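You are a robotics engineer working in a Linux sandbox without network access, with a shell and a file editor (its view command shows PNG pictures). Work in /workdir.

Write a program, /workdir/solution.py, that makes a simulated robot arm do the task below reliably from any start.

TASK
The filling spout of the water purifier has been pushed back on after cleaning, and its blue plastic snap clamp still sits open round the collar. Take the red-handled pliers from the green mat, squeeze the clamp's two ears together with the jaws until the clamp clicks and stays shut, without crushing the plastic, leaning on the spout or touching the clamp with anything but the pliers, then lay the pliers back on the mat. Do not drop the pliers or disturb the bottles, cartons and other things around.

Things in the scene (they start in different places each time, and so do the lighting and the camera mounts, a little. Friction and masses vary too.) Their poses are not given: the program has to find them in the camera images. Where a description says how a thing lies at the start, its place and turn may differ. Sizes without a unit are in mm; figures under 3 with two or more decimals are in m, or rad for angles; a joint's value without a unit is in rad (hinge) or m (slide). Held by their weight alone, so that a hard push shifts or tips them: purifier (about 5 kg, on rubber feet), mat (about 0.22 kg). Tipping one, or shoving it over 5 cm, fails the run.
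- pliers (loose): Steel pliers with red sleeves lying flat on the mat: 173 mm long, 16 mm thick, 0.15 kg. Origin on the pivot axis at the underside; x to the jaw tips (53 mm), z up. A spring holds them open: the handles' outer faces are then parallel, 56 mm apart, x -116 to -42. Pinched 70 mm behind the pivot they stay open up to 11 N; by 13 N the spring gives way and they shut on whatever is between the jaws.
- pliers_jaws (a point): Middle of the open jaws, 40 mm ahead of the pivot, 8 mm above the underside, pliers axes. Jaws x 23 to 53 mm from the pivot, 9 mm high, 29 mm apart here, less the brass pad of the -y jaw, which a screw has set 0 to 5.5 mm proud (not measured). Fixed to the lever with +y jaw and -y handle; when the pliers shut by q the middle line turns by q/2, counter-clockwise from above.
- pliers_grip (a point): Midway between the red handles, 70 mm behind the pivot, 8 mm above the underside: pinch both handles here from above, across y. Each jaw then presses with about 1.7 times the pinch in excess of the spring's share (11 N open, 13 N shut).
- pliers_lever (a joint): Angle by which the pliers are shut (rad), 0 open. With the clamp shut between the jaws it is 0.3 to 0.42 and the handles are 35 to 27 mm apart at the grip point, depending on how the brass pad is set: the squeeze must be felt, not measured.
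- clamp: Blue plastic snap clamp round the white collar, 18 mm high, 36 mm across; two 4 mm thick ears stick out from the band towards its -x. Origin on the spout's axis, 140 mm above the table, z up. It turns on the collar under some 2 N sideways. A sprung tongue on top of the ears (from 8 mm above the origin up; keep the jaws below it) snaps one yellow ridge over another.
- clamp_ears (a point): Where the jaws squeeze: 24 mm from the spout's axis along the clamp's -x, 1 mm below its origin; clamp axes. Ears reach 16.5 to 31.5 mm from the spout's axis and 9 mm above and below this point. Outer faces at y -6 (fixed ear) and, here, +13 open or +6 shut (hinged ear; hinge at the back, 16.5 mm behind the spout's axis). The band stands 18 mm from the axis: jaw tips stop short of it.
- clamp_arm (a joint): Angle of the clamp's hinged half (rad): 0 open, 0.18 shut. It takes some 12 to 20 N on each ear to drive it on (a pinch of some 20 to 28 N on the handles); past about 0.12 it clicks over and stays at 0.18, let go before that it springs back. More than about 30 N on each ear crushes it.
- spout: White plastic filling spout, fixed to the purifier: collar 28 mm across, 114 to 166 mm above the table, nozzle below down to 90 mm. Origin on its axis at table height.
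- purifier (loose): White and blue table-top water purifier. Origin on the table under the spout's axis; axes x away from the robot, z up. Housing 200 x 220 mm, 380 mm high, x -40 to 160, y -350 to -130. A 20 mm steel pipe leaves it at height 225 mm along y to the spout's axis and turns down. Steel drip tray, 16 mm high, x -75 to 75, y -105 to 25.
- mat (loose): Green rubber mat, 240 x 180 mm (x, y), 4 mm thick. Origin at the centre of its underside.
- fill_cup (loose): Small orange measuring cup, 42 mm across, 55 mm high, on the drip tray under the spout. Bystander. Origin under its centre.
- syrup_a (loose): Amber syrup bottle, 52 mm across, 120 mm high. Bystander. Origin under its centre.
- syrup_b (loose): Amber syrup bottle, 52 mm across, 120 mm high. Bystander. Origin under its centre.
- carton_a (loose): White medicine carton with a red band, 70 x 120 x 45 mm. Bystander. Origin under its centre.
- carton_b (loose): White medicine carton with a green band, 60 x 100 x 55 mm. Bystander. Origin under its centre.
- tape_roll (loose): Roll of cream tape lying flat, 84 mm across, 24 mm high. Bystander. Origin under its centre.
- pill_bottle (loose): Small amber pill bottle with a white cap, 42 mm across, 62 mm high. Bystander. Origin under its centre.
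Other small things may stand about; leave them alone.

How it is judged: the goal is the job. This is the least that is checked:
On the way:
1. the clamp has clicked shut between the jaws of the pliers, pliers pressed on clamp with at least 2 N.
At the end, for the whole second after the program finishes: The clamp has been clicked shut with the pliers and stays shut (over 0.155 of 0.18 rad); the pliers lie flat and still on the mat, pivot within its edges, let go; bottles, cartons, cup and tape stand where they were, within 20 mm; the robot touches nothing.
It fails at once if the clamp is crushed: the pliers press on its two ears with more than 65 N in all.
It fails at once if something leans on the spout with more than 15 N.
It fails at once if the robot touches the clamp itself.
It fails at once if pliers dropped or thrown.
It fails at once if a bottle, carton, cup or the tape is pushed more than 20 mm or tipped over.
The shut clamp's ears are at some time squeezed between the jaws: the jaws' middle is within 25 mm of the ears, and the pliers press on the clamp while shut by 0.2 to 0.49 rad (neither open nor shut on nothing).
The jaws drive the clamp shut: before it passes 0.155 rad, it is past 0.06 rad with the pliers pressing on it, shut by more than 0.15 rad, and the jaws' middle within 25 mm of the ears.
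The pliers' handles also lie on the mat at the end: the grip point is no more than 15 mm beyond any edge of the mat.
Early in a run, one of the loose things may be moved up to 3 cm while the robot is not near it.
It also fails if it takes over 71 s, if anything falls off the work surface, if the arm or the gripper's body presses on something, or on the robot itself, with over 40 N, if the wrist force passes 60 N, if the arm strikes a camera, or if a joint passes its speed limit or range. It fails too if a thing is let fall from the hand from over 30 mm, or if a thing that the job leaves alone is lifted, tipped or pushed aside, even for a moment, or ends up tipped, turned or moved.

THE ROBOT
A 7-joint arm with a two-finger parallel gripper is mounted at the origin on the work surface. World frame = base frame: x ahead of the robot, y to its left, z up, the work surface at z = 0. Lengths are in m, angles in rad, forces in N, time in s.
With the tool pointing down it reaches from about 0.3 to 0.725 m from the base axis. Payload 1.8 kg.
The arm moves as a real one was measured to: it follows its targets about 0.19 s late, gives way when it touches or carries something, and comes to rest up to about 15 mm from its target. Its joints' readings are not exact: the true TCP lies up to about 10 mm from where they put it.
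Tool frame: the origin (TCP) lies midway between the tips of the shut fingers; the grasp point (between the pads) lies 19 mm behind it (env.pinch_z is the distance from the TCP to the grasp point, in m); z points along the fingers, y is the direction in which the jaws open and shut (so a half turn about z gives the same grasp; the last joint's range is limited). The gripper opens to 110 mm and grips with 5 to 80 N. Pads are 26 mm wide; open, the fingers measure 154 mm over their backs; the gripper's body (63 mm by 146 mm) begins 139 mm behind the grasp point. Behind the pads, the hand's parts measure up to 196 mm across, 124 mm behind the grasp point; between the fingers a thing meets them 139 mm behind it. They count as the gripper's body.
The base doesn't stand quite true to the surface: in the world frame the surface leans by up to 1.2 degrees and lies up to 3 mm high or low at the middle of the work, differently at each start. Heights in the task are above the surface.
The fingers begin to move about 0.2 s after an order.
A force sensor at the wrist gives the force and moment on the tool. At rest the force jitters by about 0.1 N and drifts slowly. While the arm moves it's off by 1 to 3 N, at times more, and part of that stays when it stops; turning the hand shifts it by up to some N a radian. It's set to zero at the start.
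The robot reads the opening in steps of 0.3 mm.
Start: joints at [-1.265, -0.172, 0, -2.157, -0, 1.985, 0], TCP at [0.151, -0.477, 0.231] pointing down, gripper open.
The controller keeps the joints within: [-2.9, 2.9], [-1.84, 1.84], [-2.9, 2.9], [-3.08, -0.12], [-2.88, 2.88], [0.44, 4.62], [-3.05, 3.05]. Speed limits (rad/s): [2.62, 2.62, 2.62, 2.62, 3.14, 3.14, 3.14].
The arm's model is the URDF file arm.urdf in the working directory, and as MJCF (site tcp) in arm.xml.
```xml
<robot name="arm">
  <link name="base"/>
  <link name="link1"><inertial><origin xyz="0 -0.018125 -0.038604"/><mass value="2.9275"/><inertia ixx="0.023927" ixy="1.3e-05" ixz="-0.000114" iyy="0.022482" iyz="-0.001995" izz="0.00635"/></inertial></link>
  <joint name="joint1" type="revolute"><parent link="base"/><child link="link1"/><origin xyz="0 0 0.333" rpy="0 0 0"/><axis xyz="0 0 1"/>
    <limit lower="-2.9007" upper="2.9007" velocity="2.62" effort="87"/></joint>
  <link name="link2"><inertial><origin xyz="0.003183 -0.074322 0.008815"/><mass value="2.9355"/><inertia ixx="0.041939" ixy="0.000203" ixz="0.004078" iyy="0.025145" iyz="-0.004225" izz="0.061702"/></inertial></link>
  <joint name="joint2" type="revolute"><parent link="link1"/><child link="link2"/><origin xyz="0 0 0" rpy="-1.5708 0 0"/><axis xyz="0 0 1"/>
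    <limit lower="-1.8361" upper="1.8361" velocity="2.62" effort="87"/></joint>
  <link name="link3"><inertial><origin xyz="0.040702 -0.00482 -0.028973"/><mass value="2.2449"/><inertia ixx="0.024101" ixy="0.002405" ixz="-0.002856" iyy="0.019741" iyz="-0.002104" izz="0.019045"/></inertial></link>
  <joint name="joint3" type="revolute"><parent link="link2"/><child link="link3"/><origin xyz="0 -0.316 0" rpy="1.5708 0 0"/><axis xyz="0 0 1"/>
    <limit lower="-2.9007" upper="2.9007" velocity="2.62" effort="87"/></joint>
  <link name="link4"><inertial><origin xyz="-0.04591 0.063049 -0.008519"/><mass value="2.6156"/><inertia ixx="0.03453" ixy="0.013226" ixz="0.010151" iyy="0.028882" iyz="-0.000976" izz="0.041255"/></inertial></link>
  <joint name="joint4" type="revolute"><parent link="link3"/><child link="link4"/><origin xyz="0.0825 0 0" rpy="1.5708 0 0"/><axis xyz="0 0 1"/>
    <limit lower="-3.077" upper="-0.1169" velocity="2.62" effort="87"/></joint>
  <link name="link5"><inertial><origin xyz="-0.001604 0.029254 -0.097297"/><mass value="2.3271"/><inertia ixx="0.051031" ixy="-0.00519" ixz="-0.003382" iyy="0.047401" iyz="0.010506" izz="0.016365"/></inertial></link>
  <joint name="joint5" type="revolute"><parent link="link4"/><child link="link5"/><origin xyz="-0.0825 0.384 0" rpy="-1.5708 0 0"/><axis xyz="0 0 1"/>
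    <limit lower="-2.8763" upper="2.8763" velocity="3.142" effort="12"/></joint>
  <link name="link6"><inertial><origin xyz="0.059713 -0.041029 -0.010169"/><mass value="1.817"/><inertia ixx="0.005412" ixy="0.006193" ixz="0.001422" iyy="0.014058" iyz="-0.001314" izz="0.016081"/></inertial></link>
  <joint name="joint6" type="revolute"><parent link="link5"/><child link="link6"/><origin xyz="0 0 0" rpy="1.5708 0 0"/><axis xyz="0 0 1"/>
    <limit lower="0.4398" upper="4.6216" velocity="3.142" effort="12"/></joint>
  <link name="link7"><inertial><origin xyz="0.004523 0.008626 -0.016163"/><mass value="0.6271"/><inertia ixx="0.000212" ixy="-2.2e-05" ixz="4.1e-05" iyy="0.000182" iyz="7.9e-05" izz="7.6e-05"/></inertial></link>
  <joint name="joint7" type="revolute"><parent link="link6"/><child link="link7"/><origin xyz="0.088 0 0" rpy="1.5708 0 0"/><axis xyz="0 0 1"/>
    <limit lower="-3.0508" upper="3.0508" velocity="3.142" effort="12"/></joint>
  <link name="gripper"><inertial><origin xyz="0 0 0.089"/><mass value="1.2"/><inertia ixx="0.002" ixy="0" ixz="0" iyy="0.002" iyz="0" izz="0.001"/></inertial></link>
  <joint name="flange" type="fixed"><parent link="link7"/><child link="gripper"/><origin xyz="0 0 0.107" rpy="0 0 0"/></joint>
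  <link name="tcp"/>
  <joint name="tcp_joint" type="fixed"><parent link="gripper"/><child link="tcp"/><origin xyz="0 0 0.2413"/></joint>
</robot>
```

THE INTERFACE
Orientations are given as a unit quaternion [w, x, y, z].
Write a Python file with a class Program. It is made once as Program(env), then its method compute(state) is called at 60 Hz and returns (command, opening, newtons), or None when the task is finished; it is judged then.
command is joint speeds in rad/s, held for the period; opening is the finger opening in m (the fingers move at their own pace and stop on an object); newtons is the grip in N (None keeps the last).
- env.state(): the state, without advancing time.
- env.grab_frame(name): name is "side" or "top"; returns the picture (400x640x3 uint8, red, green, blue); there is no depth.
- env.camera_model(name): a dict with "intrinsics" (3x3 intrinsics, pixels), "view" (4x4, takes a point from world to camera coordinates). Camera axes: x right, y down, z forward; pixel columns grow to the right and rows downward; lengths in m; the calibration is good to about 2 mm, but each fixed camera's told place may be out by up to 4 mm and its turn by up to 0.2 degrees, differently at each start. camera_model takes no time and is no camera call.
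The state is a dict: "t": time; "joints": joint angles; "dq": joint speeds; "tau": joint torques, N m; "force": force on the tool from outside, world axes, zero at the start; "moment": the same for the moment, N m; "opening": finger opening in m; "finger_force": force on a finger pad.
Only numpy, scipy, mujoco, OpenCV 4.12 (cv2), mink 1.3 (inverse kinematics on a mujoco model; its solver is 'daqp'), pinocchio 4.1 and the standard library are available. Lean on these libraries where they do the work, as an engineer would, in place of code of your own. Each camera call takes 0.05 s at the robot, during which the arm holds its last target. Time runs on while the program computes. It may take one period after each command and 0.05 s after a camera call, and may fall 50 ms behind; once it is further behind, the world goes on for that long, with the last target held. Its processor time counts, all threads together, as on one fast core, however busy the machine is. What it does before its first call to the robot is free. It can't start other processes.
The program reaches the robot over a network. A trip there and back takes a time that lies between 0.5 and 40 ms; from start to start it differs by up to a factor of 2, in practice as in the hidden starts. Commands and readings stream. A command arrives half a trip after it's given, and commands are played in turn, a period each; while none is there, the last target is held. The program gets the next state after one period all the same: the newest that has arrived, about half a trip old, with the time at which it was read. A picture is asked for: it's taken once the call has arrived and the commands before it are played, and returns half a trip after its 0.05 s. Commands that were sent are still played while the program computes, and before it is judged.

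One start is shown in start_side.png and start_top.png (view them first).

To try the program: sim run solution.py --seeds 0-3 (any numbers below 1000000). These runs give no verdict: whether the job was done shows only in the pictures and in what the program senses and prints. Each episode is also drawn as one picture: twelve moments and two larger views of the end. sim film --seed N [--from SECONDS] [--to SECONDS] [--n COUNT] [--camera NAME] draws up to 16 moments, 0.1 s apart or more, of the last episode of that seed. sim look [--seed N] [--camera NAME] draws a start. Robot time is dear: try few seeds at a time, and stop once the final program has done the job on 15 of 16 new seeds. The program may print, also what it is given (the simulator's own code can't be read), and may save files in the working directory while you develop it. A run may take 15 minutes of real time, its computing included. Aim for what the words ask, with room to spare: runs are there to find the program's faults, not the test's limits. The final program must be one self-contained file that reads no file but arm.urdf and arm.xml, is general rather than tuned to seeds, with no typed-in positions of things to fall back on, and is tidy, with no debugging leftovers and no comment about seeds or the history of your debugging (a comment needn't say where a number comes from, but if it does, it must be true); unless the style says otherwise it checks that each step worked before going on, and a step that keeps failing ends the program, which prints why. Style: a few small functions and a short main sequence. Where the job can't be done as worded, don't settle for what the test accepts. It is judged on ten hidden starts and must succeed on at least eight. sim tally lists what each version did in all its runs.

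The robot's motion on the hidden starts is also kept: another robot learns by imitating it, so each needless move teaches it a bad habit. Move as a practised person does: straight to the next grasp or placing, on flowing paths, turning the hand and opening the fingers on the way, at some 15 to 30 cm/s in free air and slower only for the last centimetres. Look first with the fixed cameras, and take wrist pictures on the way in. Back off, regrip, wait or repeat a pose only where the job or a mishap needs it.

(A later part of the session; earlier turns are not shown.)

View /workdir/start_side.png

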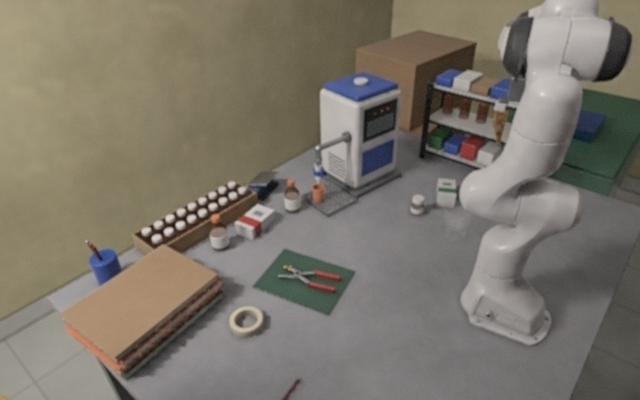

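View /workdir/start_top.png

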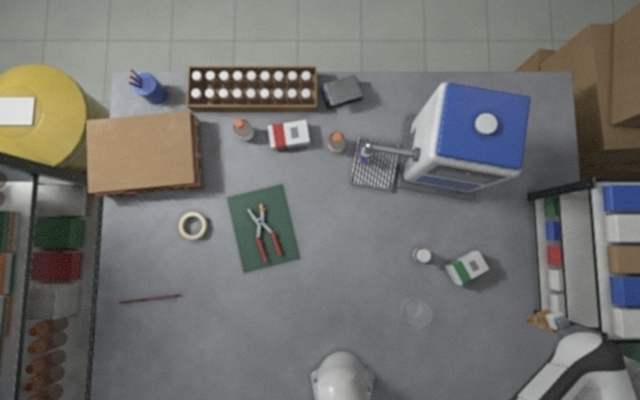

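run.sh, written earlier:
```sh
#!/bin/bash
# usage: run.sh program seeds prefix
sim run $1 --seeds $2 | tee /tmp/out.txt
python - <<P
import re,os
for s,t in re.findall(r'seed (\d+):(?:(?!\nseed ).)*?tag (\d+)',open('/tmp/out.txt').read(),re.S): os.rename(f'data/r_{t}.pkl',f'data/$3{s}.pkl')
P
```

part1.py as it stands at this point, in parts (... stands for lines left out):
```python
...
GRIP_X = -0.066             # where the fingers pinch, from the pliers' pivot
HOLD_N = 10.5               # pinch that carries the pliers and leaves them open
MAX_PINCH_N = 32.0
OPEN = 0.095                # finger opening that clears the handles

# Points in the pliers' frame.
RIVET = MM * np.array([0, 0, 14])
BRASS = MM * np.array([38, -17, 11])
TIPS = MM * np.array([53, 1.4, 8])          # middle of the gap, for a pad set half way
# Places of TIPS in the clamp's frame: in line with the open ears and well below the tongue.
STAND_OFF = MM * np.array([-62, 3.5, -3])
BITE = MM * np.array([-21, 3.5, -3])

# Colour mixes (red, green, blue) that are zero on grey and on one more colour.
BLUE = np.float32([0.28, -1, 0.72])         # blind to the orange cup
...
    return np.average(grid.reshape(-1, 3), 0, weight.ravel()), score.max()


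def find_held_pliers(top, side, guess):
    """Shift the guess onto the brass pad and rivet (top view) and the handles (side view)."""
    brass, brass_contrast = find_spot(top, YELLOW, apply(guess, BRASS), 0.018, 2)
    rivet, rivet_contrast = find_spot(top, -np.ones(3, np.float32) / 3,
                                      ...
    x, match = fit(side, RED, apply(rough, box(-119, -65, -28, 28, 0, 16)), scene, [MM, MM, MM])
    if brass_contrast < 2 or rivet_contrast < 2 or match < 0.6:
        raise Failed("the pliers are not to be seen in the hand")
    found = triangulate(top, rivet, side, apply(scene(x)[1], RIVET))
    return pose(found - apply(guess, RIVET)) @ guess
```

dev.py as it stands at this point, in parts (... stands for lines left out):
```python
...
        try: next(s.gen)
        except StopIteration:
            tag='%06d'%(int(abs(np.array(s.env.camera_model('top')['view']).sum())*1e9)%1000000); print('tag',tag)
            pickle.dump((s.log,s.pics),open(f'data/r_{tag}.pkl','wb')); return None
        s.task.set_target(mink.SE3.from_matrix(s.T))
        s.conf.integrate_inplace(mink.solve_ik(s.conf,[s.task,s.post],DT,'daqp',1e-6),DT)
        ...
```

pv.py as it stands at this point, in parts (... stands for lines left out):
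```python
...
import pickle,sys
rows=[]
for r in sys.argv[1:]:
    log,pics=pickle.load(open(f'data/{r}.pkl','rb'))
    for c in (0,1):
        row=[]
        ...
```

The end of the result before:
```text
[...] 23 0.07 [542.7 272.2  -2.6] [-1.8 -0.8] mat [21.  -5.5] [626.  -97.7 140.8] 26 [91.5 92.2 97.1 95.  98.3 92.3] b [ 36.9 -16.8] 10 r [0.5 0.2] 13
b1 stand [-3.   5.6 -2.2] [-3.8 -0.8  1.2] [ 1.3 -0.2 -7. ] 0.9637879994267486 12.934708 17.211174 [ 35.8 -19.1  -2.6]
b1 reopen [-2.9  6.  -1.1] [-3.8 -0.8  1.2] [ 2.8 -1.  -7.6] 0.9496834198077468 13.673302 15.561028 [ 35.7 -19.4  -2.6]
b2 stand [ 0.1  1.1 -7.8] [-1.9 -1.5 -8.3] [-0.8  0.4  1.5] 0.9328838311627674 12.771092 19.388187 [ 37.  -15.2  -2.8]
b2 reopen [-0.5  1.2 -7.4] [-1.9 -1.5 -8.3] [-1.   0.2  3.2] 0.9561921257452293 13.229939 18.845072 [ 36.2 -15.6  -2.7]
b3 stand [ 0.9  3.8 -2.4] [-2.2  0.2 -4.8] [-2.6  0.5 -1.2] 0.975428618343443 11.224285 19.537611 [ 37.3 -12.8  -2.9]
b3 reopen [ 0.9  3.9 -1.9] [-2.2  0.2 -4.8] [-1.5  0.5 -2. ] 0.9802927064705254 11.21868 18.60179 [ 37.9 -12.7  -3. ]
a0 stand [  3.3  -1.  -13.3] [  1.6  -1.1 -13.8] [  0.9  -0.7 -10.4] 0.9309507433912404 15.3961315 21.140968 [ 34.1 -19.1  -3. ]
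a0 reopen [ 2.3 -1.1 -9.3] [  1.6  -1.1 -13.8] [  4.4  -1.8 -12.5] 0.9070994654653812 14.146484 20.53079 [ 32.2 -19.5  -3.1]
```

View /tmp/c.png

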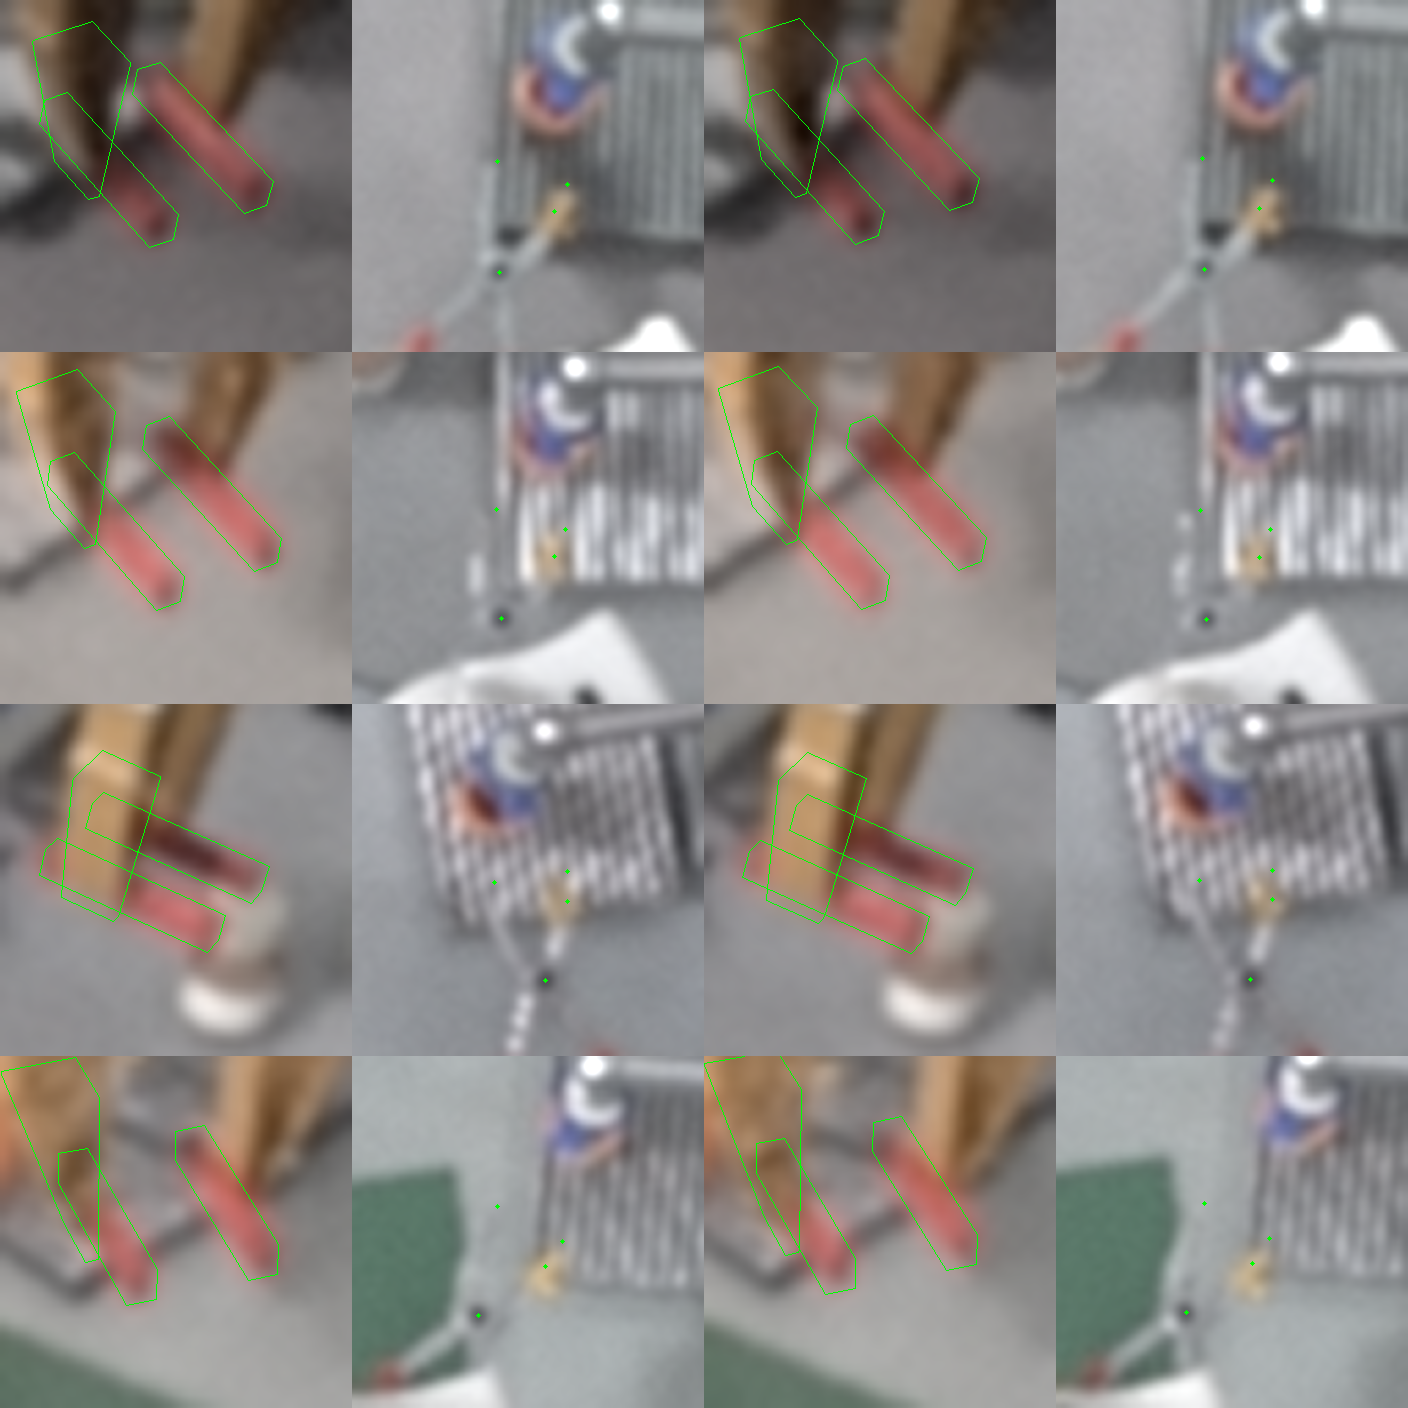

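```bash
cd /workdir; python - <<'E'
s=open('part1.py').read()
s=s.replace("BRASS = MM * np.array([38, -17, 11])","BRASS = MM * np.array([36.5, -16.7, 11])")
s=s.replace("OPEN = 0.095 ","OPEN = 0.092 ")
s=s.replace('''# Places of TIPS in the clamp's frame: in line with the open ears and well below the tongue.
STAND_OFF = MM * np.array([-62, 3.5, -3])
BITE = MM * np.array([-21, 3.5, -3])
''','''# Places of TIPS in the clamp's frame: on the open ears' middle line and well below the tongue.
STAND_OFF = MM * np.array([-64, 7.6, -3])
BITE = MM * np.array([-22, 3.3, -3])
EARS_TURN = -0.1            # heading of that line in the clamp's frame
''')
s=s.replace('''    found = triangulate(top, rivet, side, apply(scene(x)[1], RIVET))
    return pose(found - apply(guess, RIVET)) @ guess
''','''    # Half way to the brass, because the middle of the gap moves half as far as the pad is set.
    middle = (RIVET + BRASS) / 2
    return triangulate(top, (rivet + brass) / 2, side, apply(scene(x)[1], middle)) - apply(guess, middle)
''').replace("def find_held_pliers","def held_offset").replace('"""Shift the guess onto the brass pad and rivet (top view) and the handles (side view)."""','"""How far the held pliers are seen from the guess: pad and rivet from the top, handles from the side."""')
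open('part1.py','w').write(s)
E
cat > part2.py <<'E'


# ---------------------------------------------------------------- arm

class Arm:
    """Makes the pliers' frame, held or about to be, follow self.target."""

    HAND = pose((GRIP_X, 0, MM), roll=np.pi)        # the TCP in the pliers' frame
    # The arm's lag, springs and dry friction, fitted to recorded motions.
    LAG = 0.21
    JOINT_SPRING = np.diag([40.0, 30, 50, 25, 35, 25, 10])
    TOOL_SPRING = np.diag([400.0, 400, 400, 15, 15, 15])
    FRICTION = np.array([0.8, 1.0, 0.45, 1.0, 1.2, 0.62, 0.4])
    MAX_SPEED = 1.8

    def __init__(self):
        model = mujoco.MjModel.from_xml_path("arm.xml")
        self.planned, self.measured = mink.Configuration(model), mink.Configuration(model)
        self.reach = mink.FrameTask("tcp", "site", position_cost=1.0, orientation_cost=0.5)
        self.elbow = mink.PostureTask(model, cost=[0, 0, 0.02, 0, 0, 0, 0], gain=0.05)
        self.elbow.set_target(np.zeros(7))
        self.state = self.target = self.sent = None
        self.history = deque(maxlen=30)
        self.trim = np.zeros(7)
        self.opening, self.pinch = OPEN, HOLD_N
        self.soft = False           # while set, the arm gives way to contact instead of correcting

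    def sense(self, state):
        self.state = state
        self.measured.update(state["joints"])
        if self.sent is None:
            self.sent = np.array(state["joints"])
            self.stop()

    def where(self):
        tcp = self.measured.get_transform_frame_to_world("tcp", "site").as_matrix()
        return tcp @ np.linalg.inv(self.HAND)

    def stop(self):
        """Make the present pose the target."""
        self.planned.update(self.measured.q)
        self.target = self.where()
        self.history.clear()

    def command(self):
        before = self.planned.q
        self.reach.set_target(mink.SE3.from_matrix(self.target @ self.HAND))
        speed = mink.solve_ik(self.planned, [self.reach, self.elbow], DT, "daqp", damping=1e-6)
        self.planned.integrate_inplace(speed, DT)
        self.history.append((self.state["t"], before))
        due = next(q for t, q in self.history if t >= self.state["t"] - self.LAG)
        order = self.planned.q + self.trim
        if not self.soft:
            error = due - self.measured.q
            J = self.planned.get_frame_jacobian("tcp", "site")
            friction = self.FRICTION * np.tanh((speed + 4 * error) / 0.012)
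            order += 0.4 * error + np.linalg.solve(self.JOINT_SPRING + J.T @ self.TOOL_SPRING @ J, friction)
            self.trim += 1.5 * DT * np.clip(error, -0.01, 0.01) / (1 + speed @ speed / 0.1)
        step = np.clip((order - self.sent) / DT, -self.MAX_SPEED, self.MAX_SPEED)
        self.sent += step * DT
        return step, self.opening, self.pinch

    def wait(self, seconds, until=lambda: False):
        end = self.state["t"] + seconds
        while self.state["t"] < end and not until():
            yield

    def glide(self, goal, via=(), speed=0.25, first=0.0, last=0.0, until=lambda: False):
        """Follow a Bezier curve from speed first to speed last. Returns True if until() stopped it."""
        start = self.target
        curve = BPoly(np.array([start[:3, 3], *via, goal[:3, 3]])[:, None], [0, 1])
        u = np.linspace(0, 1, 200)
        length = np.r_[0, np.linalg.norm(np.diff(curve(u), axis=0), axis=1).cumsum()]
        turn = Rotation.from_matrix(goal[:3, :3] @ start[:3, :3].T).as_rotvec()
        rate = min(2.5 * speed, 0.45)
        s, v = 0.0, first
        while s < length[-1]:
            if until():
                self.stop()
                return True
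            v = min(v + rate * DT, speed, np.sqrt(last ** 2 + rate * (length[-1] - s)))
            s = min(s + v * DT, length[-1])
            done = s / length[-1]
            self.target = pose(curve(np.interp(s, length, u)))
            self.target[:3, :3] = Rotation.from_rotvec(turn * done ** 2 * (3 - 2 * done)).as_matrix() @ start[:3, :3]
            yield
        return False

    def feels(self, newtons):
        """A test for the wrist force having changed by so much since now."""
        zero = np.array(self.state["force"])
        return lambda: np.linalg.norm(self.state["force"] - zero) > newtons


# ---------------------------------------------------------------- the job

CREEP = 0.03                # speed at which the mat is met


def raised(T, height):
    return pose(height * UP) @ T


def touch_down(arm, touched):
    if not (yield from arm.glide(raised(arm.target, -0.045), speed=CREEP, first=CREEP, until=touched)):
        raise Failed("the mat was not felt")


def pick_up(env, arm, pliers, side):
    """Grip the pliers where they lie. Returns the offset of the cameras' world from the arm's."""
    def in_side_view(view):
        return fit_level(view, RED, HANDLES, slide_to_red(view, pliers, 0.045))

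    before = in_side_view(side)[0]
    over = raised(pliers, 0.11)
    yield from arm.glide(over, [over[:3, 3] + 0.13 * UP], speed=0.3, last=0.14)
    for _ in range(3):
        now, match = in_side_view(View(env, "side"))      # they may have been moved meanwhile
        if match > 0.7:
            pliers = nudged(pliers, *(now - before)[:2, 3], heading(np.linalg.inv(before) @ now))
            before = now
        via = [arm.target[:3, 3] - 0.02 * UP, pliers[:3, 3] + 0.07 * UP]
        landed = lambda: arm.state["finger_force"] > 0.4
        if not (yield from arm.glide(raised(pliers, 0.016), via, 0.14, first=0.14, last=CREEP, until=landed)):
            pressed = arm.feels(5)
            yield from touch_down(arm, lambda: landed() or pressed())
        arm.target = raised(arm.target, MM)
        arm.opening = 0.0
        yield from arm.wait(1.5, lambda: arm.state["finger_force"] > 0.9 * HOLD_N)
        yield from arm.wait(0.05)
        if abs(arm.state["opening"] - 0.055) < 0.004:
            return (pliers - arm.where())[2, 3] * UP
        arm.opening = OPEN
        yield from arm.wait(0.4)
        yield from arm.glide(raised(pliers, 0.11))
    raise Failed("the fingers did not close on both handles")


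def at_clamp(clamp, place, top):
    """Pliers pose with the tips at place. The hand leans back to let the top camera see the jaws."""
    level = pose(apply(clamp, STAND_OFF), heading(clamp) + EARS_TURN) @ pose(-TIPS)
    eye = apply(np.linalg.inv(level), top.eye)
    lean = np.clip(np.arctan2(-eye[0], eye[2]) + 0.09, 0, 0.28)
    return pose(apply(clamp, place), heading(level), -lean) @ pose(-TIPS)


def way_round(on_mat, stand_off):
    """Bezier points from the mat up and round the spout to behind the stand-off."""
    level = pose(stand_off[:3, 3], heading(stand_off))
    x, y, _ = apply(np.linalg.inv(level), on_mat[:3, 3])
    return apply(level, [(x, y, -0.03), (min(x, -0.01), 0.7 * y, 0.01), (-0.04, 0, 0)])


def look_again(top, clamp):
    """The clamp's pose now, or the known one if the arm hides it."""
    found, match = fit_clamp(top, clamp)
    return found if match > 0.85 else clamp


def squeeze(arm):
    arm.soft = True
    for arm.pinch in np.arange(14, 29, 5 * DT):
        yield
    arm.pinch = HOLD_N
    yield from arm.wait(1.5, lambda: arm.state["opening"] > 0.052)
    arm.stop()
    arm.soft = False
    return True


def shut_clamp(env, arm, clamp, offset):
    """Carry the pliers to the clamp and squeeze it. Returns whether it clicked."""
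    top = View(env, "top")
    clamp = look_again(top, clamp)
    stand_off = pose(-offset) @ at_clamp(clamp, STAND_OFF, top)
    via = way_round(arm.target, stand_off)
    for _ in range(3):
        yield from arm.glide(stand_off, via)
        yield from arm.wait(0.3)
        top, side = View(env, "top"), View(env, "side")
        arm.sense(env.state())
        offset = offset + held_offset(top, side, pose(offset) @ arm.where())
        clamp = look_again(top, clamp)
        stand_off, bite = (pose(-offset) @ at_clamp(clamp, place, top) for place in (STAND_OFF, BITE))
        via = [stand_off[:3, 3] + share * (bite - stand_off)[:3, 3] for share in (0.1, 0.3, 0.6)]
        blocked = arm.feels(4)
        yield from arm.glide(bite, via, speed=0.05, until=blocked)
        yield from arm.wait(0.2, blocked)
        if np.linalg.norm((arm.where() - bite)[:3, 3]) < 0.006 and (yield from squeeze(arm)):
            return True
        via = ()
    return False


def lay_down(arm, place):
    """Draw the jaws straight off the ears, carry the pliers to place and let go."""
    clear = pose(pose(yaw=heading(arm.target))[:3, 0] * -0.025) @ arm.target
    yield from arm.glide(clear, speed=0.1, last=0.1)
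    yield from arm.glide(raised(place, 0.012), way_round(place, clear)[::-1], first=0.1, last=CREEP)
    yield from touch_down(arm, arm.feels(4))
    arm.opening = 0.08
    yield from arm.wait(1.5, lambda: arm.state["opening"] > 0.066)
    if arm.state["opening"] < 0.06:
        raise Failed("the fingers did not let go")
    yield from arm.glide(raised(arm.target, 0.09))


def job(env, arm):
    top, side = View(env, "top"), View(env, "side")
    mat = find_mat(top)
    pliers, clamp = find_pliers(top, side, mat), find_clamp(top, side)
    offset = yield from pick_up(env, arm, pliers, side)
    place = mat @ pose((0.033, 0, arm.where()[2, 3] - MAT_Z))     # centred on the mat, at its felt height
    shut = yield from shut_clamp(env, arm, clamp, offset)
    yield from lay_down(arm, place)
    if not shut:
        raise Failed("the clamp did not click")
    print("Done: the clamp clicked shut and the pliers are back on the mat.")


class Program:
    def __init__(self, env):
        self.arm = Arm()
        self.steps = job(env, self.arm)

    def compute(self, state):
        self.arm.sense(state)
        try:
            next(self.steps)
        except StopIteration:
            return None
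        except Failed as why:
            print(f"Stopped: {why}.")
            return None
        return self.arm.command()
E
cat > hook.py <<'E'


import pickle
np.set_printoptions(suppress=True,linewidth=200,precision=1)
_log=[];_pics=[];_P=Program;_V=View.__init__;_ho=held_offset;_fc=fit_clamp;_fit=fit;_fs=find_spot;_F=[];_S=[];_me=[]
def fit(*a): r=_fit(*a);_F.append(r);return r
def find_spot(*a): r=_fs(*a);_S.append(r);return r
def _vi(s,env,name):
    _V(s,env,name);a=_me[0].arm;_pics.append(dict(name=name,t=a.state['t'],image=np.uint8(s.image),projection=s.projection,eye=s.eye,T=a.where()))
View.__init__=_vi
def held_offset(t,s,g):
    _pics[-1]['guess']=g
    r=_ho(t,s,g);print('held',None if r is None else r*1e3,'match %.2f c %.0f %.0f'%(_F[-1][1],_S[-2][1],_S[-1][1]),'b-r',g[:3,:3].T@(_S[-2][0]-_S[-1][0])*1e3,'finger %.1f'%(_F[-1][0][2]*1e3));return r
def fit_clamp(t,g):
    r=_fc(t,g);print('clamp',apply(r[0],BITE)*1e3,'%.1f %.2f'%(heading(r[0])*57.3,r[1]),end=' | ');return r
class Program(_P):
    def compute(s,st):
        _me[:]=[s];r=_P.compute(s,st);g=s.steps;n=[]
        while g is not None and g.gi_frame: n.append(g.__name__[:4]);g=g.gi_yieldfrom
        _log.append(dict(st,ref=s.arm.target.copy(),fk=s.arm.where(),cmd=s.arm.sent.copy(),N=s.arm.pinch,ph='.'.join(n[1:])))
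        if r is None:
            View(s.env,'top');View(s.env,'side')
            tag='%06d'%(int(abs(np.array(s.env.camera_model('top')['view']).sum())*1e9)%1000000);print('tag',tag);pickle.dump((_log,_pics),open(f'data/r_{tag}.pkl','wb'))
        return r
    def __init__(s,env): _P.__init__(s,env);s.env=env
E
cat > plot.py <<'E'
import pickle,sys,numpy as np,cv2
ims=[]
for r in sys.argv[1:]:
    log,_=pickle.load(open(f'data/{r}.pkl','rb')); k=[i for i,l in enumerate(log) if 'sque' in l['ph']]
    im=np.full((420,440,3),255,'u1'); cv2.putText(im,r,(200,20),0,.7,(0,0,0))
    for y in range(-10,60,5): cv2.line(im,(0,350-6*y),(440,350-6*y),(220,)*3); cv2.putText(im,str(y),(0,350-6*y),0,.35,(0,0,0))
    if k:
        L=log[k[0]-80:k[-1]+50]; x=np.linspace(15,435,len(L))
        for f,c in ((lambda l:l['opening']*1e3,(0,0,0)),(lambda l:l['N'],(150,150,150)),(lambda l:l['finger_force'],(255,0,255)),(lambda l:l['force'][0],(0,0,255)),(lambda l:l['force'][1],(0,160,0)),(lambda l:l['force'][2],(255,0,0))):
            cv2.polylines(im,[np.int32(np.c_[x,[350-6*f(l) for l in L]])],False,c)
    ims.append(im)
while len(ims)%4: ims.append(ims[0]*0)
cv2.imwrite('/tmp/q.png',np.vstack([np.hstack(ims[i:i+4]) for i in range(0,len(ims),4)]))
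E
cat part1.py part2.py hook.py > dev.py; ./run.sh dev.py 1-3 c; python plot.py c1 c2 c3; python lg.py c2 10
```

View /tmp/q.png

```text
seed 1: ran (19.17 s)
  peaks (forces smoothed over 0.04 s; joint_speed as a share of its limit): {'wrist_N': 8.36, 'joint_speed': 0.27}
  printed:
    clamp [ 581.2 -163.3  137. ] -17.7 0.99 | clamp [ 580.6 -162.8  140. ] -17.1 0.99 | held [-2.8  3.  -2. ] match 0.95 c 12 17 b-r [ 35.8 -19.   -2.9] finger -11.3
    clamp [ 580.9 -162.8  140. ] -17.7 0.99 | Done: the clamp clicked shut and the pliers are back on the mat.
    tag 751173
seed 2: ran (18.97 s)
  peaks (forces smoothed over 0.04 s; joint_speed as a share of its limit): {'wrist_N': 8.75, 'joint_speed': 0.35}
  printed:
    clamp [647.  -35.8 137. ] -15.1 0.97 | clamp [647.6 -36.1 133.7] -15.2 0.98 | held [0.3 1.  0.4] match 0.94 c 12 21 b-r [ 37.1 -15.7  -3.1] finger -1.3
    clamp [648.  -35.9 133.7] -17.3 0.97 | Done: the clamp clicked shut and the pliers are back on the mat.
    tag 417621
seed 3: ran (19.74 s)
  peaks (forces smoothed over 0.04 s; joint_speed as a share of its limit): {'wrist_N': 8.51, 'joint_speed': 0.33}
  printed:
    clamp [ 578.9 -182.8  137. ] 9.3 0.97 | clamp [ 578.8 -183.   137.6] 9.6 0.97 | held [2.  5.6 2.5] match 0.97 c 12 20 b-r [ 36.4 -12.7  -3. ] finger -2.7
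    clamp [ 578.7 -182.8  137.6] 8.8 0.98 | Done: the clamp clicked shut and the pliers are back on the mat.
    tag 608596
seed 1 drawn, picture: /workdir/pics/film_32_1.png
seed 2 drawn, picture: /workdir/pics/film_32_2.png
seed 3 drawn, picture: /workdir/pics/film_32_3.png
3 run
0.00 pick.glid [ 170.6 -540.0  229.9] e [-0.0 -0.1 -0.0] r [ 0.0  0.0 -0.0] F [0.0 0.0 0.0] M [ 0.1  0.7 -0.4] o 110.4 N 10.5 ff 0.0
0.28 pick.glid [ 170.9 -539.6  229.7] e [-2.3 -7.4 -0.4] r [0.0 0.0 0.0] F [-0.5 -0.3 -0.0] M [-1.5  3.4 -0.5] o 110.4 N 10.5 ff 0.0
0.45 pick.glid [ 174.3 -534.8  227.6] e [ -5.5 -22.2  -2.7] r [ 0.3  0.1 -0.2] F [ 0.0 -0.6 -0.4] M [-7.3  2.6 -0.1] o 94.3 N 10.5 ff 0.0
0.62 pick.glid [ 180.5 -522.2  226.7] e [-10.0 -41.0  -4.0] r [ 0.4  0.1 -0.9] F [-0.6 -0.6 -0.3] M [-12.1   3.3  -0.4] o 92.2 N 10.5 ff 0.0
0.78 pick.glid [ 191.7 -498.6  228.3] e [-13.4 -60.4  -2.6] r [ 0.3  0.1 -2.5] F [-0.4 -1.5  0.4] M [-14.4   1.7  -0.1] o 91.9 N 10.5 ff 0.0
0.95 pick.glid [ 207.0 -459.6  229.4] e [-14.2 -68.8  -1.5] r [ 0.4  0.2 -4.3] F [-0.1 -0.7  0.3] M [-10.2  -0.3   1.2] o 91.9 N 10.5 ff 0.0
1.12 pick.glid [ 223.5 -410.8  230.0] e [-13.8 -67.3  -0.7] r [ 0.5  0.4 -5.8] F [ 0.7 -0.2  0.4] M [-1.9 -4.4  0.2] o 91.9 N 10.5 ff 0.0
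1.28 pick.glid [ 238.3 -361.2  230.3] e [-15.1 -65.0   0.2] r [ 0.4  0.5 -7.1] F [ 0.2 -1.1  0.0] M [ 1.0 -3.0  0.3] o 91.9 N 10.5 ff 0.0
1.45 pick.glid [ 252.5 -313.1  230.0] e [-17.0 -64.3   0.8] r [ 0.3  0.5 -8.1] F [-0.1  0.2 -0.8] M [-0.2 -0.8 -0.3] o 91.9 N 10.5 ff 0.0
1.62 pick.glid [ 267.7 -265.2  229.0] e [-17.8 -63.7   1.3] r [ 0.2  0.5 -8.9] F [ 0.6  0.0 -0.6] M [ 0.9 -2.0 -0.3] o 91.9 N 10.5 ff 0.0
1.78 pick.glid [ 283.2 -217.4  227.8] e [-18.4 -63.2   1.9] r [ 0.1  0.4 -9.4] F [ 0.2  0.3 -0.5] M [ 0.2 -1.7 -0.8] o 91.9 N 10.5 ff 0.0
1.95 pick.glid [ 298.6 -169.8  226.3] e [-19.1 -62.9   2.9] r [-0.1  0.2 -9.7] F [-1.1  0.1  0.1] M [ 2.4 -1.2  0.2] o 91.9 N 10.5 ff 0.0
2.12 pick.glid [ 314.0 -122.3  223.4] e [-19.7 -62.6   3.2] r [-0.2 -0.1 -9.7] F [-0.5  0.7 -0.3] M [ 3.7  5.9 -2.5] o 91.9 N 10.5 ff 0.0
2.28 pick.glid [327.7 -74.2 218.7] e [-22.1 -61.7   2.6] r [-0.1  0.4 -9.4] F [ 1.0 -0.3 -0.1] M [ 0.9 -0.0  2.2] o 91.9 N 10.5 ff 0.0
2.45 pick.glid [343.2 -26.9 214.8] e [-22.5 -61.5   3.8] r [-0.2  0.2 -8.9] F [-0.3 -0.1 -0.1] M [ 1.7 -2.6  0.7] o 91.9 N 10.5 ff 0.0
2.62 pick.glid [358.5  20.1 211.2] e [-23.2 -61.5   6.6] r [-0.1 -0.2 -8.2] F [-0.2  0.4  0.2] M [1.0 3.0 1.3] o 91.9 N 10.5 ff 0.0
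2.78 pick.glid [373.5  66.6 206.5] e [-24.0 -61.6  10.3] r [-0.0 -0.4 -7.2] F [-0.3  0.5 -1.1] M [-0.1  1.2 -1.5] o 91.9 N 10.5 ff 0.0
2.95 pick.glid [388.8 112.7 199.7] e [-24.2 -61.1  14.6] r [ 0.1 -0.5 -6.0] F [-0.3 -0.5  0.6] M [1.6 1.0 0.9] o 91.9 N 10.5 ff 0.0
3.12 pick.glid [404.0 158.1 190.0] e [-22.6 -55.6  18.8] r [ 0.2 -0.5 -4.2] F [0.2 0.4 0.3] M [ 2.3 -0.0  1.1] o 91.9 N 10.5 ff 0.0
3.28 pick.glid [418.0 200.0 176.8] e [-19.4 -45.6  23.0] r [ 0.1 -0.3 -2.5] F [ 0.3  0.3 -0.3] M [ 5.9 -0.8  0.2] o 91.9 N 10.5 ff 0.0
3.45 pick.glid [430.3 234.9 159.7] e [-14.2 -31.6  28.3] r [ 0.0 -0.1 -1.2] F [-0.2  1.0  0.5] M [ 8.8 -2.5 -0.2] o 91.9 N 10.5 ff 0.0
3.68 pick.glid [442.4 266.5 127.6] e [-3.8 -4.9 20.2] r [ 0.0 -0.1  0.0] F [-0.3  0.3  0.5] M [19.6 -4.8 -1.1] o 91.9 N 10.5 ff 0.0
3.85 pick.glid [445.3 270.4 105.4] e [-0.7 -1.0 21.3] r [-0.2  0.3  0.1] F [-0.1  0.4  0.6] M [ 4.7 -2.5  0.2] o 91.9 N 10.5 ff 0.0
4.02 pick.glid [447.2 270.7  88.8] e [ 1.3 -0.7 27.6] r [-0.1  0.1 -0.0] F [ 0.1  0.3 -0.3] M [ 4.1 -3.2  0.1] o 91.9 N 10.5 ff 0.0
4.18 pick.glid [446.1 270.0  68.9] e [ 0.2 -1.5 26.6] r [ 0.0 -0.0 -0.1] F [-1.0  0.4  0.5] M [ 1.3  1.0 -1.7] o 91.9 N 10.5 ff 0.0
4.35 pick.glid [444.8 269.1  47.0] e [-1.2 -2.3 18.6] r [-0.0  0.0 -0.1] F [-0.5  0.1 -0.5] M [ 3.2  2.3 -0.6] o 91.9 N 10.5 ff 0.0
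4.52 pick.glid [444.7 269.1  29.6] e [-1.3 -2.4 10.1] r [-0.2  0.3 -0.1] F [-0.5  0.1  0.2] M [ 4.3  0.5 -0.9] o 91.9 N 10.5 ff 0.0
4.68 pick.touc.glid [445.3 269.7  18.6] e [-0.6 -1.8  4.0] r [-0.2  0.3 -0.1] F [-0.2 -0.2 -0.0] M [2.7 0.2 1.1] o 91.9 N 10.5 ff 0.0
4.85 pick.touc.glid [446.8 270.7  13.8] e [ 0.8 -0.8  4.2] r [-0.1  0.1 -0.1] F [ 0.2  0.3 -0.3] M [ 4.7 -1.5 -0.6] o 91.9 N 10.5 ff 0.0
5.02 pick.touc.glid [446.9 271.0  10.6] e [ 1.0 -0.5  6.0] r [-0.0  0.0 -0.0] F [-0.2  0.4 -0.2] M [4.3 0.5 0.2] o 91.9 N 10.5 ff 0.0
5.18 pick.wait [447.0 271.2   8.6] e [ 0.3  0.3 -1.5] r [ 0.0 -0.1  0.0] F [-2.4 -1.6  6.9] M [-23.7  82.7   4.0] o 91.9 N 10.5 ff 4.1
5.35 pick.wait [447.9 271.7   9.7] e [ 1.2  0.8 -0.3] r [ 0.1 -0.2 -0.0] F [-0.1  0.2  0.1] M [2.9 0.4 1.5] o 82.8 N 10.5 ff 0.0
5.58 shut.glid [447.9 271.7   9.7] e [ 1.2  0.8 -1.1] r [ 0.1 -0.2  0.0] F [-0.2  0.1 -0.1] M [ 6.6 -0.8  1.5] o 54.7 N 10.5 ff 10.5
5.74 shut.glid [447.7 271.6   9.7] e [  1.1   1.1 -11.7] r [ 0.1 -0.1  0.1] F [ 0.2  0.3 -0.8] M [ 9.2 -6.1  0.5] o 54.7 N 10.5 ff 10.5
5.91 shut.glid [446.5 270.7  12.8] e [  0.8   5.0 -31.2] r [-0.1  0.5  0.8] F [ 0.2 -0.0 -2.2] M [3.4 6.2 0.4] o 54.7 N 10.5 ff 10.5
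6.08 shut.glid [445.8 269.2  27.4] e [  0.0  22.4 -46.3] r [-0.1  1.4  2.9] F [-0.5  0.4 -2.0] M [ 7.5  4.3 -0.7] o 54.7 N 10.5 ff 10.5
6.24 shut.glid [448.1 260.4  56.7] e [ -3.1  48.0 -39.4] r [-0.0  2.5  5.6] F [-0.6  1.3 -1.6] M [25.7 10.0  0.8] o 54.7 N 10.5 ff 10.5
6.41 shut.glid [455.4 231.6  87.9] e [ -6.3  57.5 -20.9] r [0.1 2.9 7.4] F [-0.6  0.5 -0.7] M [11.3 25.9  1.2] o 54.7 N 10.5 ff 10.5
6.58 shut.glid [461.7 187.9 104.3] e [-13.9  52.3 -11.7] r [0.1 3.1 8.0] F [ 0.3 -0.5 -1.8] M [ 2.4 28.3  0.1] o 54.7 N 10.5 ff 10.5
6.74 shut.glid [468.9 145.7 110.6] e [-23.0  48.0  -9.2] r [-0.1  3.4  7.9] F [ 0.3 -0.1 -1.6] M [ 7.0 40.4 -0.4] o 54.7 N 10.5 ff 10.5
6.91 shut.glid [483.7 109.4 115.0] e [-24.7  44.4  -6.5] r [-0.1  2.9  6.5] F [-0.5  0.4 -0.5] M [17.8 39.9  0.8] o 54.7 N 10.5 ff 10.5
7.08 shut.glid [499.9  74.7 117.4] e [-23.7  36.0  -4.6] r [-0.1  2.3  4.4] F [ 0.4  0.2 -1.6] M [20.5 48.6  0.4] o 54.7 N 10.5 ff 10.5
7.24 shut.glid [515.0  45.6 118.4] e [-22.1  26.8  -3.5] r [-0.1  1.6  2.6] F [ 0.2 -0.6 -1.0] M [22.3 55.1  0.2] o 54.7 N 10.5 ff 10.5
7.41 shut.glid [528.5  23.4 118.7] e [-20.0  18.2  -2.9] r [0.1 1.0 1.0] F [-0.3 -0.4 -1.6] M [25.8 56.7  0.7] o 54.7 N 10.5 ff 10.5
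7.58 shut.glid [541.4   6.7 119.2] e [-15.6   9.0  -2.2] r [0.0 0.7 0.1] F [ 0.6 -0.4 -1.1] M [23.7 57.1  0.3] o 54.7 N 10.5 ff 10.5
7.74 shut.glid [551.9  -3.3 119.1] e [-9.3  1.2 -2.3] r [-0.1  0.5 -0.2] F [ 0.1 -0.4 -1.7] M [20.4 54.1  0.4] o 54.7 N 10.5 ff 10.5
7.91 shut.wait [558.5  -5.5 118.8] e [-2.7 -1.0 -2.6] r [-0.1  0.4 -0.2] F [ 0.6  0.2 -1.6] M [32.9 49.8  2.1] o 54.7 N 10.5 ff 10.5
8.07 shut.wait [560.3  -4.8 119.9] e [-0.9 -0.3 -1.5] r [-0.1  0.1 -0.1] F [-0.3  0.2 -1.2] M [29.5 65.4  1.2] o 54.7 N 10.5 ff 10.5
8.37 shut.glid [561.6  -4.7 121.1] e [-1.5 -0.2 -0.1] r [-0.1 -0.0 -0.0] F [-0.4  0.2 -1.4] M [29.1 64.6 -0.3] o 54.7 N 10.5 ff 10.5
8.53 shut.glid [564.3  -4.5 121.6] e [-4.2  1.0  0.5] r [-0.1 -0.1  0.1] F [-0.1  0.4 -1.2] M [32.0 62.3  1.2] o 54.7 N 10.5 ff 10.5
8.70 shut.glid [567.9  -5.7 121.3] e [-8.2  2.5  0.3] r [-0.1 -0.0  0.4] F [-0.1 -0.0 -1.5] M [30.9 65.0 -0.2] o 54.7 N 10.5 ff 10.5
8.87 shut.glid [573.8  -7.6 121.7] e [-10.0   3.8   0.7] r [-0.1 -0.0  0.8] F [-0.1  0.2 -1.1] M [29.8 65.3 -0.0] o 54.7 N 10.5 ff 10.5
9.03 shut.glid [581.6 -10.2 122.0] e [-8.9  4.0  1.0] r [-0.1 -0.1  0.8] F [-0.4  0.2 -1.7] M [30.8 61.9  2.4] o 54.7 N 10.5 ff 10.5
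9.20 shut.glid [589.2 -13.6 121.6] e [-6.5  2.8  0.6] r [-0.1 -0.0  0.6] F [ 0.2  0.3 -1.9] M [30.4 60.7  0.9] o 54.7 N 10.5 ff 10.5
9.37 shut.glid [595.7 -16.6 121.0] e [-3.5  1.3  0.0] r [-0.1 -0.0  0.3] F [-0.3  0.7 -1.2] M [46.3 79.0  3.0] o 54.7 N 10.5 ff 10.5
9.53 shut.glid [596.7 -17.2 118.3] e [-4.3  1.5 -2.7] r [-0.0  0.4  0.1] F [-1.9  1.2 -1.2] M [ 73.6 126.4   1.6] o 54.7 N 10.5 ff 10.5
9.70 shut.wait [596.9 -17.1 117.4] e [-4.4  1.7 -3.6] r [-0.0  0.5  0.1] F [-1.7  1.2 -1.6] M [ 66.4 116.1   4.1] o 54.7 N 10.5 ff 10.5
9.87 shut.sque [597.1 -17.1 117.6] e [-4.2  1.7 -3.4] r [-0.0  0.4  0.1] F [-3.3  1.6 -1.6] M [ 79.2 170.0  -5.0] o 53.9 N 14.2 ff 14.2
10.03 shut.sque [596.5 -17.4 117.1] e [-4.8  1.4 -3.9] r [-0.1  0.6  0.1] F [-4.5  1.0 -1.7] M [ 61.6 201.1 -19.9] o 50.1 N 15.0 ff 14.9
10.20 shut.sque [595.7 -17.6 116.6] e [-5.6  1.2 -4.4] r [-0.1  0.7  0.1] F [-4.8  0.6 -1.8] M [ 55.2 211.4 -28.9] o 47.4 N 15.8 ff 15.8
10.37 shut.sque [594.9 -17.8 116.1] e [-6.4  1.0 -4.9] r [-0.1  0.8  0.1] F [-5.1  0.8 -1.8] M [ 55.3 224.4 -33.5] o 44.8 N 16.7 ff 16.8
10.53 shut.sque [593.8 -18.0 115.3] e [-7.5  0.8 -5.7] r [-0.1  1.0  0.1] F [-5.6  0.1 -2.1] M [ 34.6 234.3 -45.7] o 41.0 N 17.5 ff 17.8
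10.70 shut.sque [592.4 -18.5 114.2] e [-8.9  0.3 -6.8] r [-0.2  1.2 -0.0] F [-5.6  0.2 -2.1] M [ 28.0 251.3 -55.9] o 35.1 N 18.3 ff 18.7
10.87 shut.sque [591.3 -18.7 113.3] e [-9.9  0.1 -7.7] r [-0.2  1.3 -0.1] F [-6.1  1.1 -2.4] M [ 71.9 252.7 -32.3] o 31.6 N 19.2 ff 19.5
11.03 shut.sque [592.2 -18.4 113.9] e [-9.1  0.4 -7.1] r [-0.1  1.2 -0.1] F [-1.0  0.5 -1.7] M [58.0 89.8  0.4] o 23.3 N 20.0 ff 19.4
11.20 shut.sque [595.8 -18.0 117.1] e [-5.5  0.8 -3.9] r [-0.1  0.7 -0.0] F [-0.0  0.8 -1.4] M [46.3 70.5  4.7] o 23.3 N 20.8 ff 20.1
11.37 shut.sque [596.8 -18.0 118.1] e [-4.5  0.8 -2.9] r [-0.1  0.6 -0.0] F [-0.1  0.5 -1.7] M [48.4 73.7  4.5] o 23.3 N 21.7 ff 20.9
11.53 shut.sque [596.7 -18.0 118.1] e [-4.5  0.8 -2.9] r [-0.1  0.6 -0.0] F [-0.3  0.4 -1.9] M [46.4 72.8  4.7] o 23.3 N 22.5 ff 21.7
11.70 shut.sque [596.7 -17.9 118.1] e [-4.5  0.8 -2.9] r [-0.1  0.6 -0.0] F [-0.3  0.4 -1.8] M [46.0 74.2  5.5] o 23.0 N 23.3 ff 22.5
11.87 shut.sque [596.7 -18.0 118.1] e [-4.5  0.8 -2.9] r [-0.1  0.6 -0.0] F [-0.1  0.6 -1.8] M [46.4 73.4  3.7] o 23.0 N 24.2 ff 23.3
12.03 shut.sque [596.8 -17.9 118.1] e [-4.5  0.9 -2.9] r [-0.1  0.6 -0.0] F [-0.1  0.3 -1.7] M [46.8 74.3  5.7] o 23.0 N 25.0 ff 24.1
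12.20 shut.sque [596.7 -17.9 118.1] e [-4.5  0.8 -2.9] r [-0.1  0.6 -0.0] F [-0.5  0.5 -1.9] M [47.3 75.0  3.9] o 23.0 N 25.8 ff 24.9
12.37 shut.sque [596.7 -18.0 118.1] e [-4.5  0.8 -2.9] r [-0.1  0.6 -0.0] F [-0.4  0.4 -2.0] M [46.8 74.5  5.3] o 23.0 N 26.7 ff 25.7
12.53 shut.sque [596.7 -17.9 118.1] e [-4.5  0.8 -2.9] r [-0.1  0.6 -0.0] F [-0.4  0.3 -1.9] M [48.7 74.5  4.5] o 22.8 N 27.5 ff 26.5
12.70 shut.sque [596.8 -17.9 118.1] e [-4.5  0.9 -2.9] r [-0.1  0.6 -0.0] F [-0.1  0.2 -1.7] M [47.7 73.9  4.1] o 22.8 N 28.3 ff 27.3
12.87 shut.sque.wait [596.7 -17.9 118.1] e [-4.5  0.8 -2.9] r [-0.1  0.6 -0.0] F [-0.1  0.6 -1.1] M [37.0 57.2  6.7] o 26.3 N 10.5 ff 10.0
13.03 shut.sque.wait [597.6 -17.8 118.8] e [-3.7  1.0 -2.2] r [-0.1  0.5 -0.0] F [ 0.3  0.1 -1.9] M [37.6 60.9  3.4] o 46.1 N 10.5 ff 10.5
13.20 lay_.glid [597.6 -17.8 118.8] e [ 1.4 -0.6  0.0] r [ 0.0 -0.0 -0.0] F [-0.2  0.3 -1.2] M [32.7 59.3  1.6] o 54.7 N 10.5 ff 10.5
13.37 lay_.glid [597.4 -17.1 118.8] e [ 8.5 -3.0 -0.1] r [ 0.0 -0.0 -0.1] F [ 0.2 -0.2 -1.5] M [25.3 54.8  0.5] o 54.7 N 10.5 ff 10.5
13.53 lay_.glid [593.9 -13.3 117.8] e [18.5 -4.9 -1.0] r [ 0.1 -0.1 -0.0] F [ 0.5  0.3 -1.6] M [29.3 50.7  0.8] o 54.7 N 10.5 ff 10.5
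13.70 lay_.glid [583.9  -8.2 116.9] e [ 25.0 -13.3  -2.2] r [-0.0 -0.0 -0.2] F [ 0.1 -0.7 -1.8] M [27.6 59.6  0.5] o 54.7 N 10.5 ff 10.5
13.87 lay_.glid [570.3   2.3 118.1] e [ 32.5 -30.5  -1.4] r [-0.1 -0.8 -1.2] F [ 0.4 -1.0 -2.0] M [14.1 51.9 -1.1] o 54.7 N 10.5 ff 10.5
14.03 lay_.glid [551.1  23.5 118.8] e [ 35.2 -44.6  -0.1] r [-0.3 -1.8 -2.8] F [ 0.4 -1.3 -1.7] M [16.8 53.3 -1.3] o 54.7 N 10.5 ff 10.5
14.20 lay_.glid [527.4  56.7 119.1] e [ 31.2 -48.1   2.1] r [-0.6 -2.5 -4.0] F [-0.4 -0.5 -1.3] M [24.0 54.8  0.1] o 54.7 N 10.5 ff 10.5
14.37 lay_.glid [504.6  94.9 119.0] e [ 25.8 -47.6   5.9] r [-0.5 -2.9 -4.5] F [ 0.6  0.1 -1.4] M [26.2 44.5  0.6] o 54.7 N 10.5 ff 10.5
14.53 lay_.glid [485.3 130.4 115.6] e [ 21.5 -50.3   9.3] r [-0.7 -2.8 -5.0] F [-0.8 -0.3 -2.5] M [16.5 36.2 -1.2] o 54.7 N 10.5 ff 10.5
14.70 lay_.glid [469.2 167.3 110.6] e [ 16.4 -49.4  15.3] r [-0.5 -2.6 -4.4] F [ 0.1  0.1 -0.5] M [11.8 29.4  2.2] o 54.7 N 10.5 ff 10.5
14.87 lay_.glid [456.3 204.4 102.5] e [  9.2 -40.8  22.7] r [-0.1 -2.2 -3.2] F [ 0.3  0.4 -1.3] M [16.5 16.2  3.3] o 54.7 N 10.5 ff 10.5
15.03 lay_.glid [445.5 233.9  88.1] e [ -0.2 -29.5  27.4] r [-0.2 -1.2 -2.0] F [-0.7 -0.2 -0.9] M [11.7 20.1  0.3] o 54.7 N 10.5 ff 10.5
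15.20 lay_.glid [443.6 255.9  70.4] e [ -2.9 -15.6  28.2] r [-0.1 -0.7 -1.0] F [ 0.3  1.6 -1.3] M [17.0  8.8 -0.2] o 54.7 N 10.5 ff 10.5
15.37 lay_.glid [445.5 267.4  49.7] e [-1.5 -6.3 21.3] r [-0.0 -0.3 -0.4] F [-0.2  1.2 -1.1] M [14.0  4.1  0.7] o 54.7 N 10.5 ff 10.5
15.53 lay_.touc.glid [447.4 270.3  31.3] e [ 0.4 -3.6 10.1] r [-0.2  0.0 -0.2] F [-0.0  0.1 -2.1] M [ 9.3  1.5 -0.8] o 54.7 N 10.5 ff 10.5
15.70 lay_.touc.glid [448.5 271.3  20.7] e [ 1.5 -2.6  4.5] r [-0.2 -0.0 -0.2] F [ 0.2  0.2 -1.6] M [6.3 2.3 1.3] o 54.7 N 10.5 ff 10.5
15.87 lay_.touc.glid [449.4 272.7  17.3] e [ 2.3 -1.2  6.1] r [-0.0 -0.1 -0.2] F [-0.2  0.6 -1.3] M [6.9 2.7 1.7] o 54.7 N 10.5 ff 10.5
16.03 lay_.touc.glid [449.6 273.6  14.8] e [ 2.5 -0.3  8.6] r [ 0.1 -0.3 -0.1] F [ 0.0 -0.0 -0.9] M [ 6.9  3.1 -0.7] o 54.7 N 10.5 ff 10.5
16.20 lay_.wait [449.0 273.3  10.0] e [0.0 0.0 0.0] r [0.0 0.0 0.0] F [-1.2 -0.7  3.1] M [-5.3 30.2  1.0] o 54.7 N 10.5 ff 10.7
16.37 lay_.wait [449.6 273.8  10.5] e [0.6 0.5 0.5] r [ 0.1 -0.1 -0.0] F [-0.1 -0.2  0.0] M [ 0.7  4.0 -1.7] o 54.7 N 10.5 ff 10.5
16.53 lay_.glid [449.9 274.0  10.7] e [ 0.8  0.6 -0.5] r [ 0.1 -0.1 -0.0] F [0.1 0.1 0.1] M [ 3.9 -0.3  0.1] o 76.1 N 10.5 ff 0.0
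16.70 lay_.glid [450.6 274.5  11.9] e [  1.6   1.2 -11.2] r [ 0.2 -0.2  0.0] F [-0.3  0.1 -0.2] M [3.6 0.5 1.2] o 79.9 N 10.5 ff 0.0
16.87 lay_.glid [452.2 275.6  18.5] e [  3.2   2.3 -28.5] r [ 0.1 -0.1 -0.0] F [-0.2 -0.5 -0.6] M [ 5.0 -2.1  0.7] o 79.9 N 10.5 ff 0.0
17.03 lay_.glid [453.1 276.2  35.7] e [  4.1   2.9 -34.2] r [-0.1  0.1 -0.0] F [ 0.8 -0.3 -1.2] M [ 7.2 -1.8  0.2] o 80.1 N 10.5 ff 0.0
17.20 lay_.glid [453.8 276.7  62.4] e [  4.8   3.4 -24.0] r [ 0.1 -0.1 -0.0] F [-0.2  0.2 -0.0] M [ 6.2 -1.1 -1.8] o 80.1 N 10.5 ff 0.0
17.37 lay_.glid [452.7 275.8  85.8] e [  3.7   2.5 -10.8] r [ 0.3 -0.4 -0.0] F [0.2 1.0 0.8] M [ 3.2 -0.2  0.9] o 80.1 N 10.5 ff 0.0
17.53         [450.4 274.1  98.3] e [ 1.4  0.8 -1.7] r [ 0.3 -0.4 -0.0] F [0.0 0.2 0.5] M [1.0 4.4 1.0] o 80.1 N 10.5 ff 0.0
```

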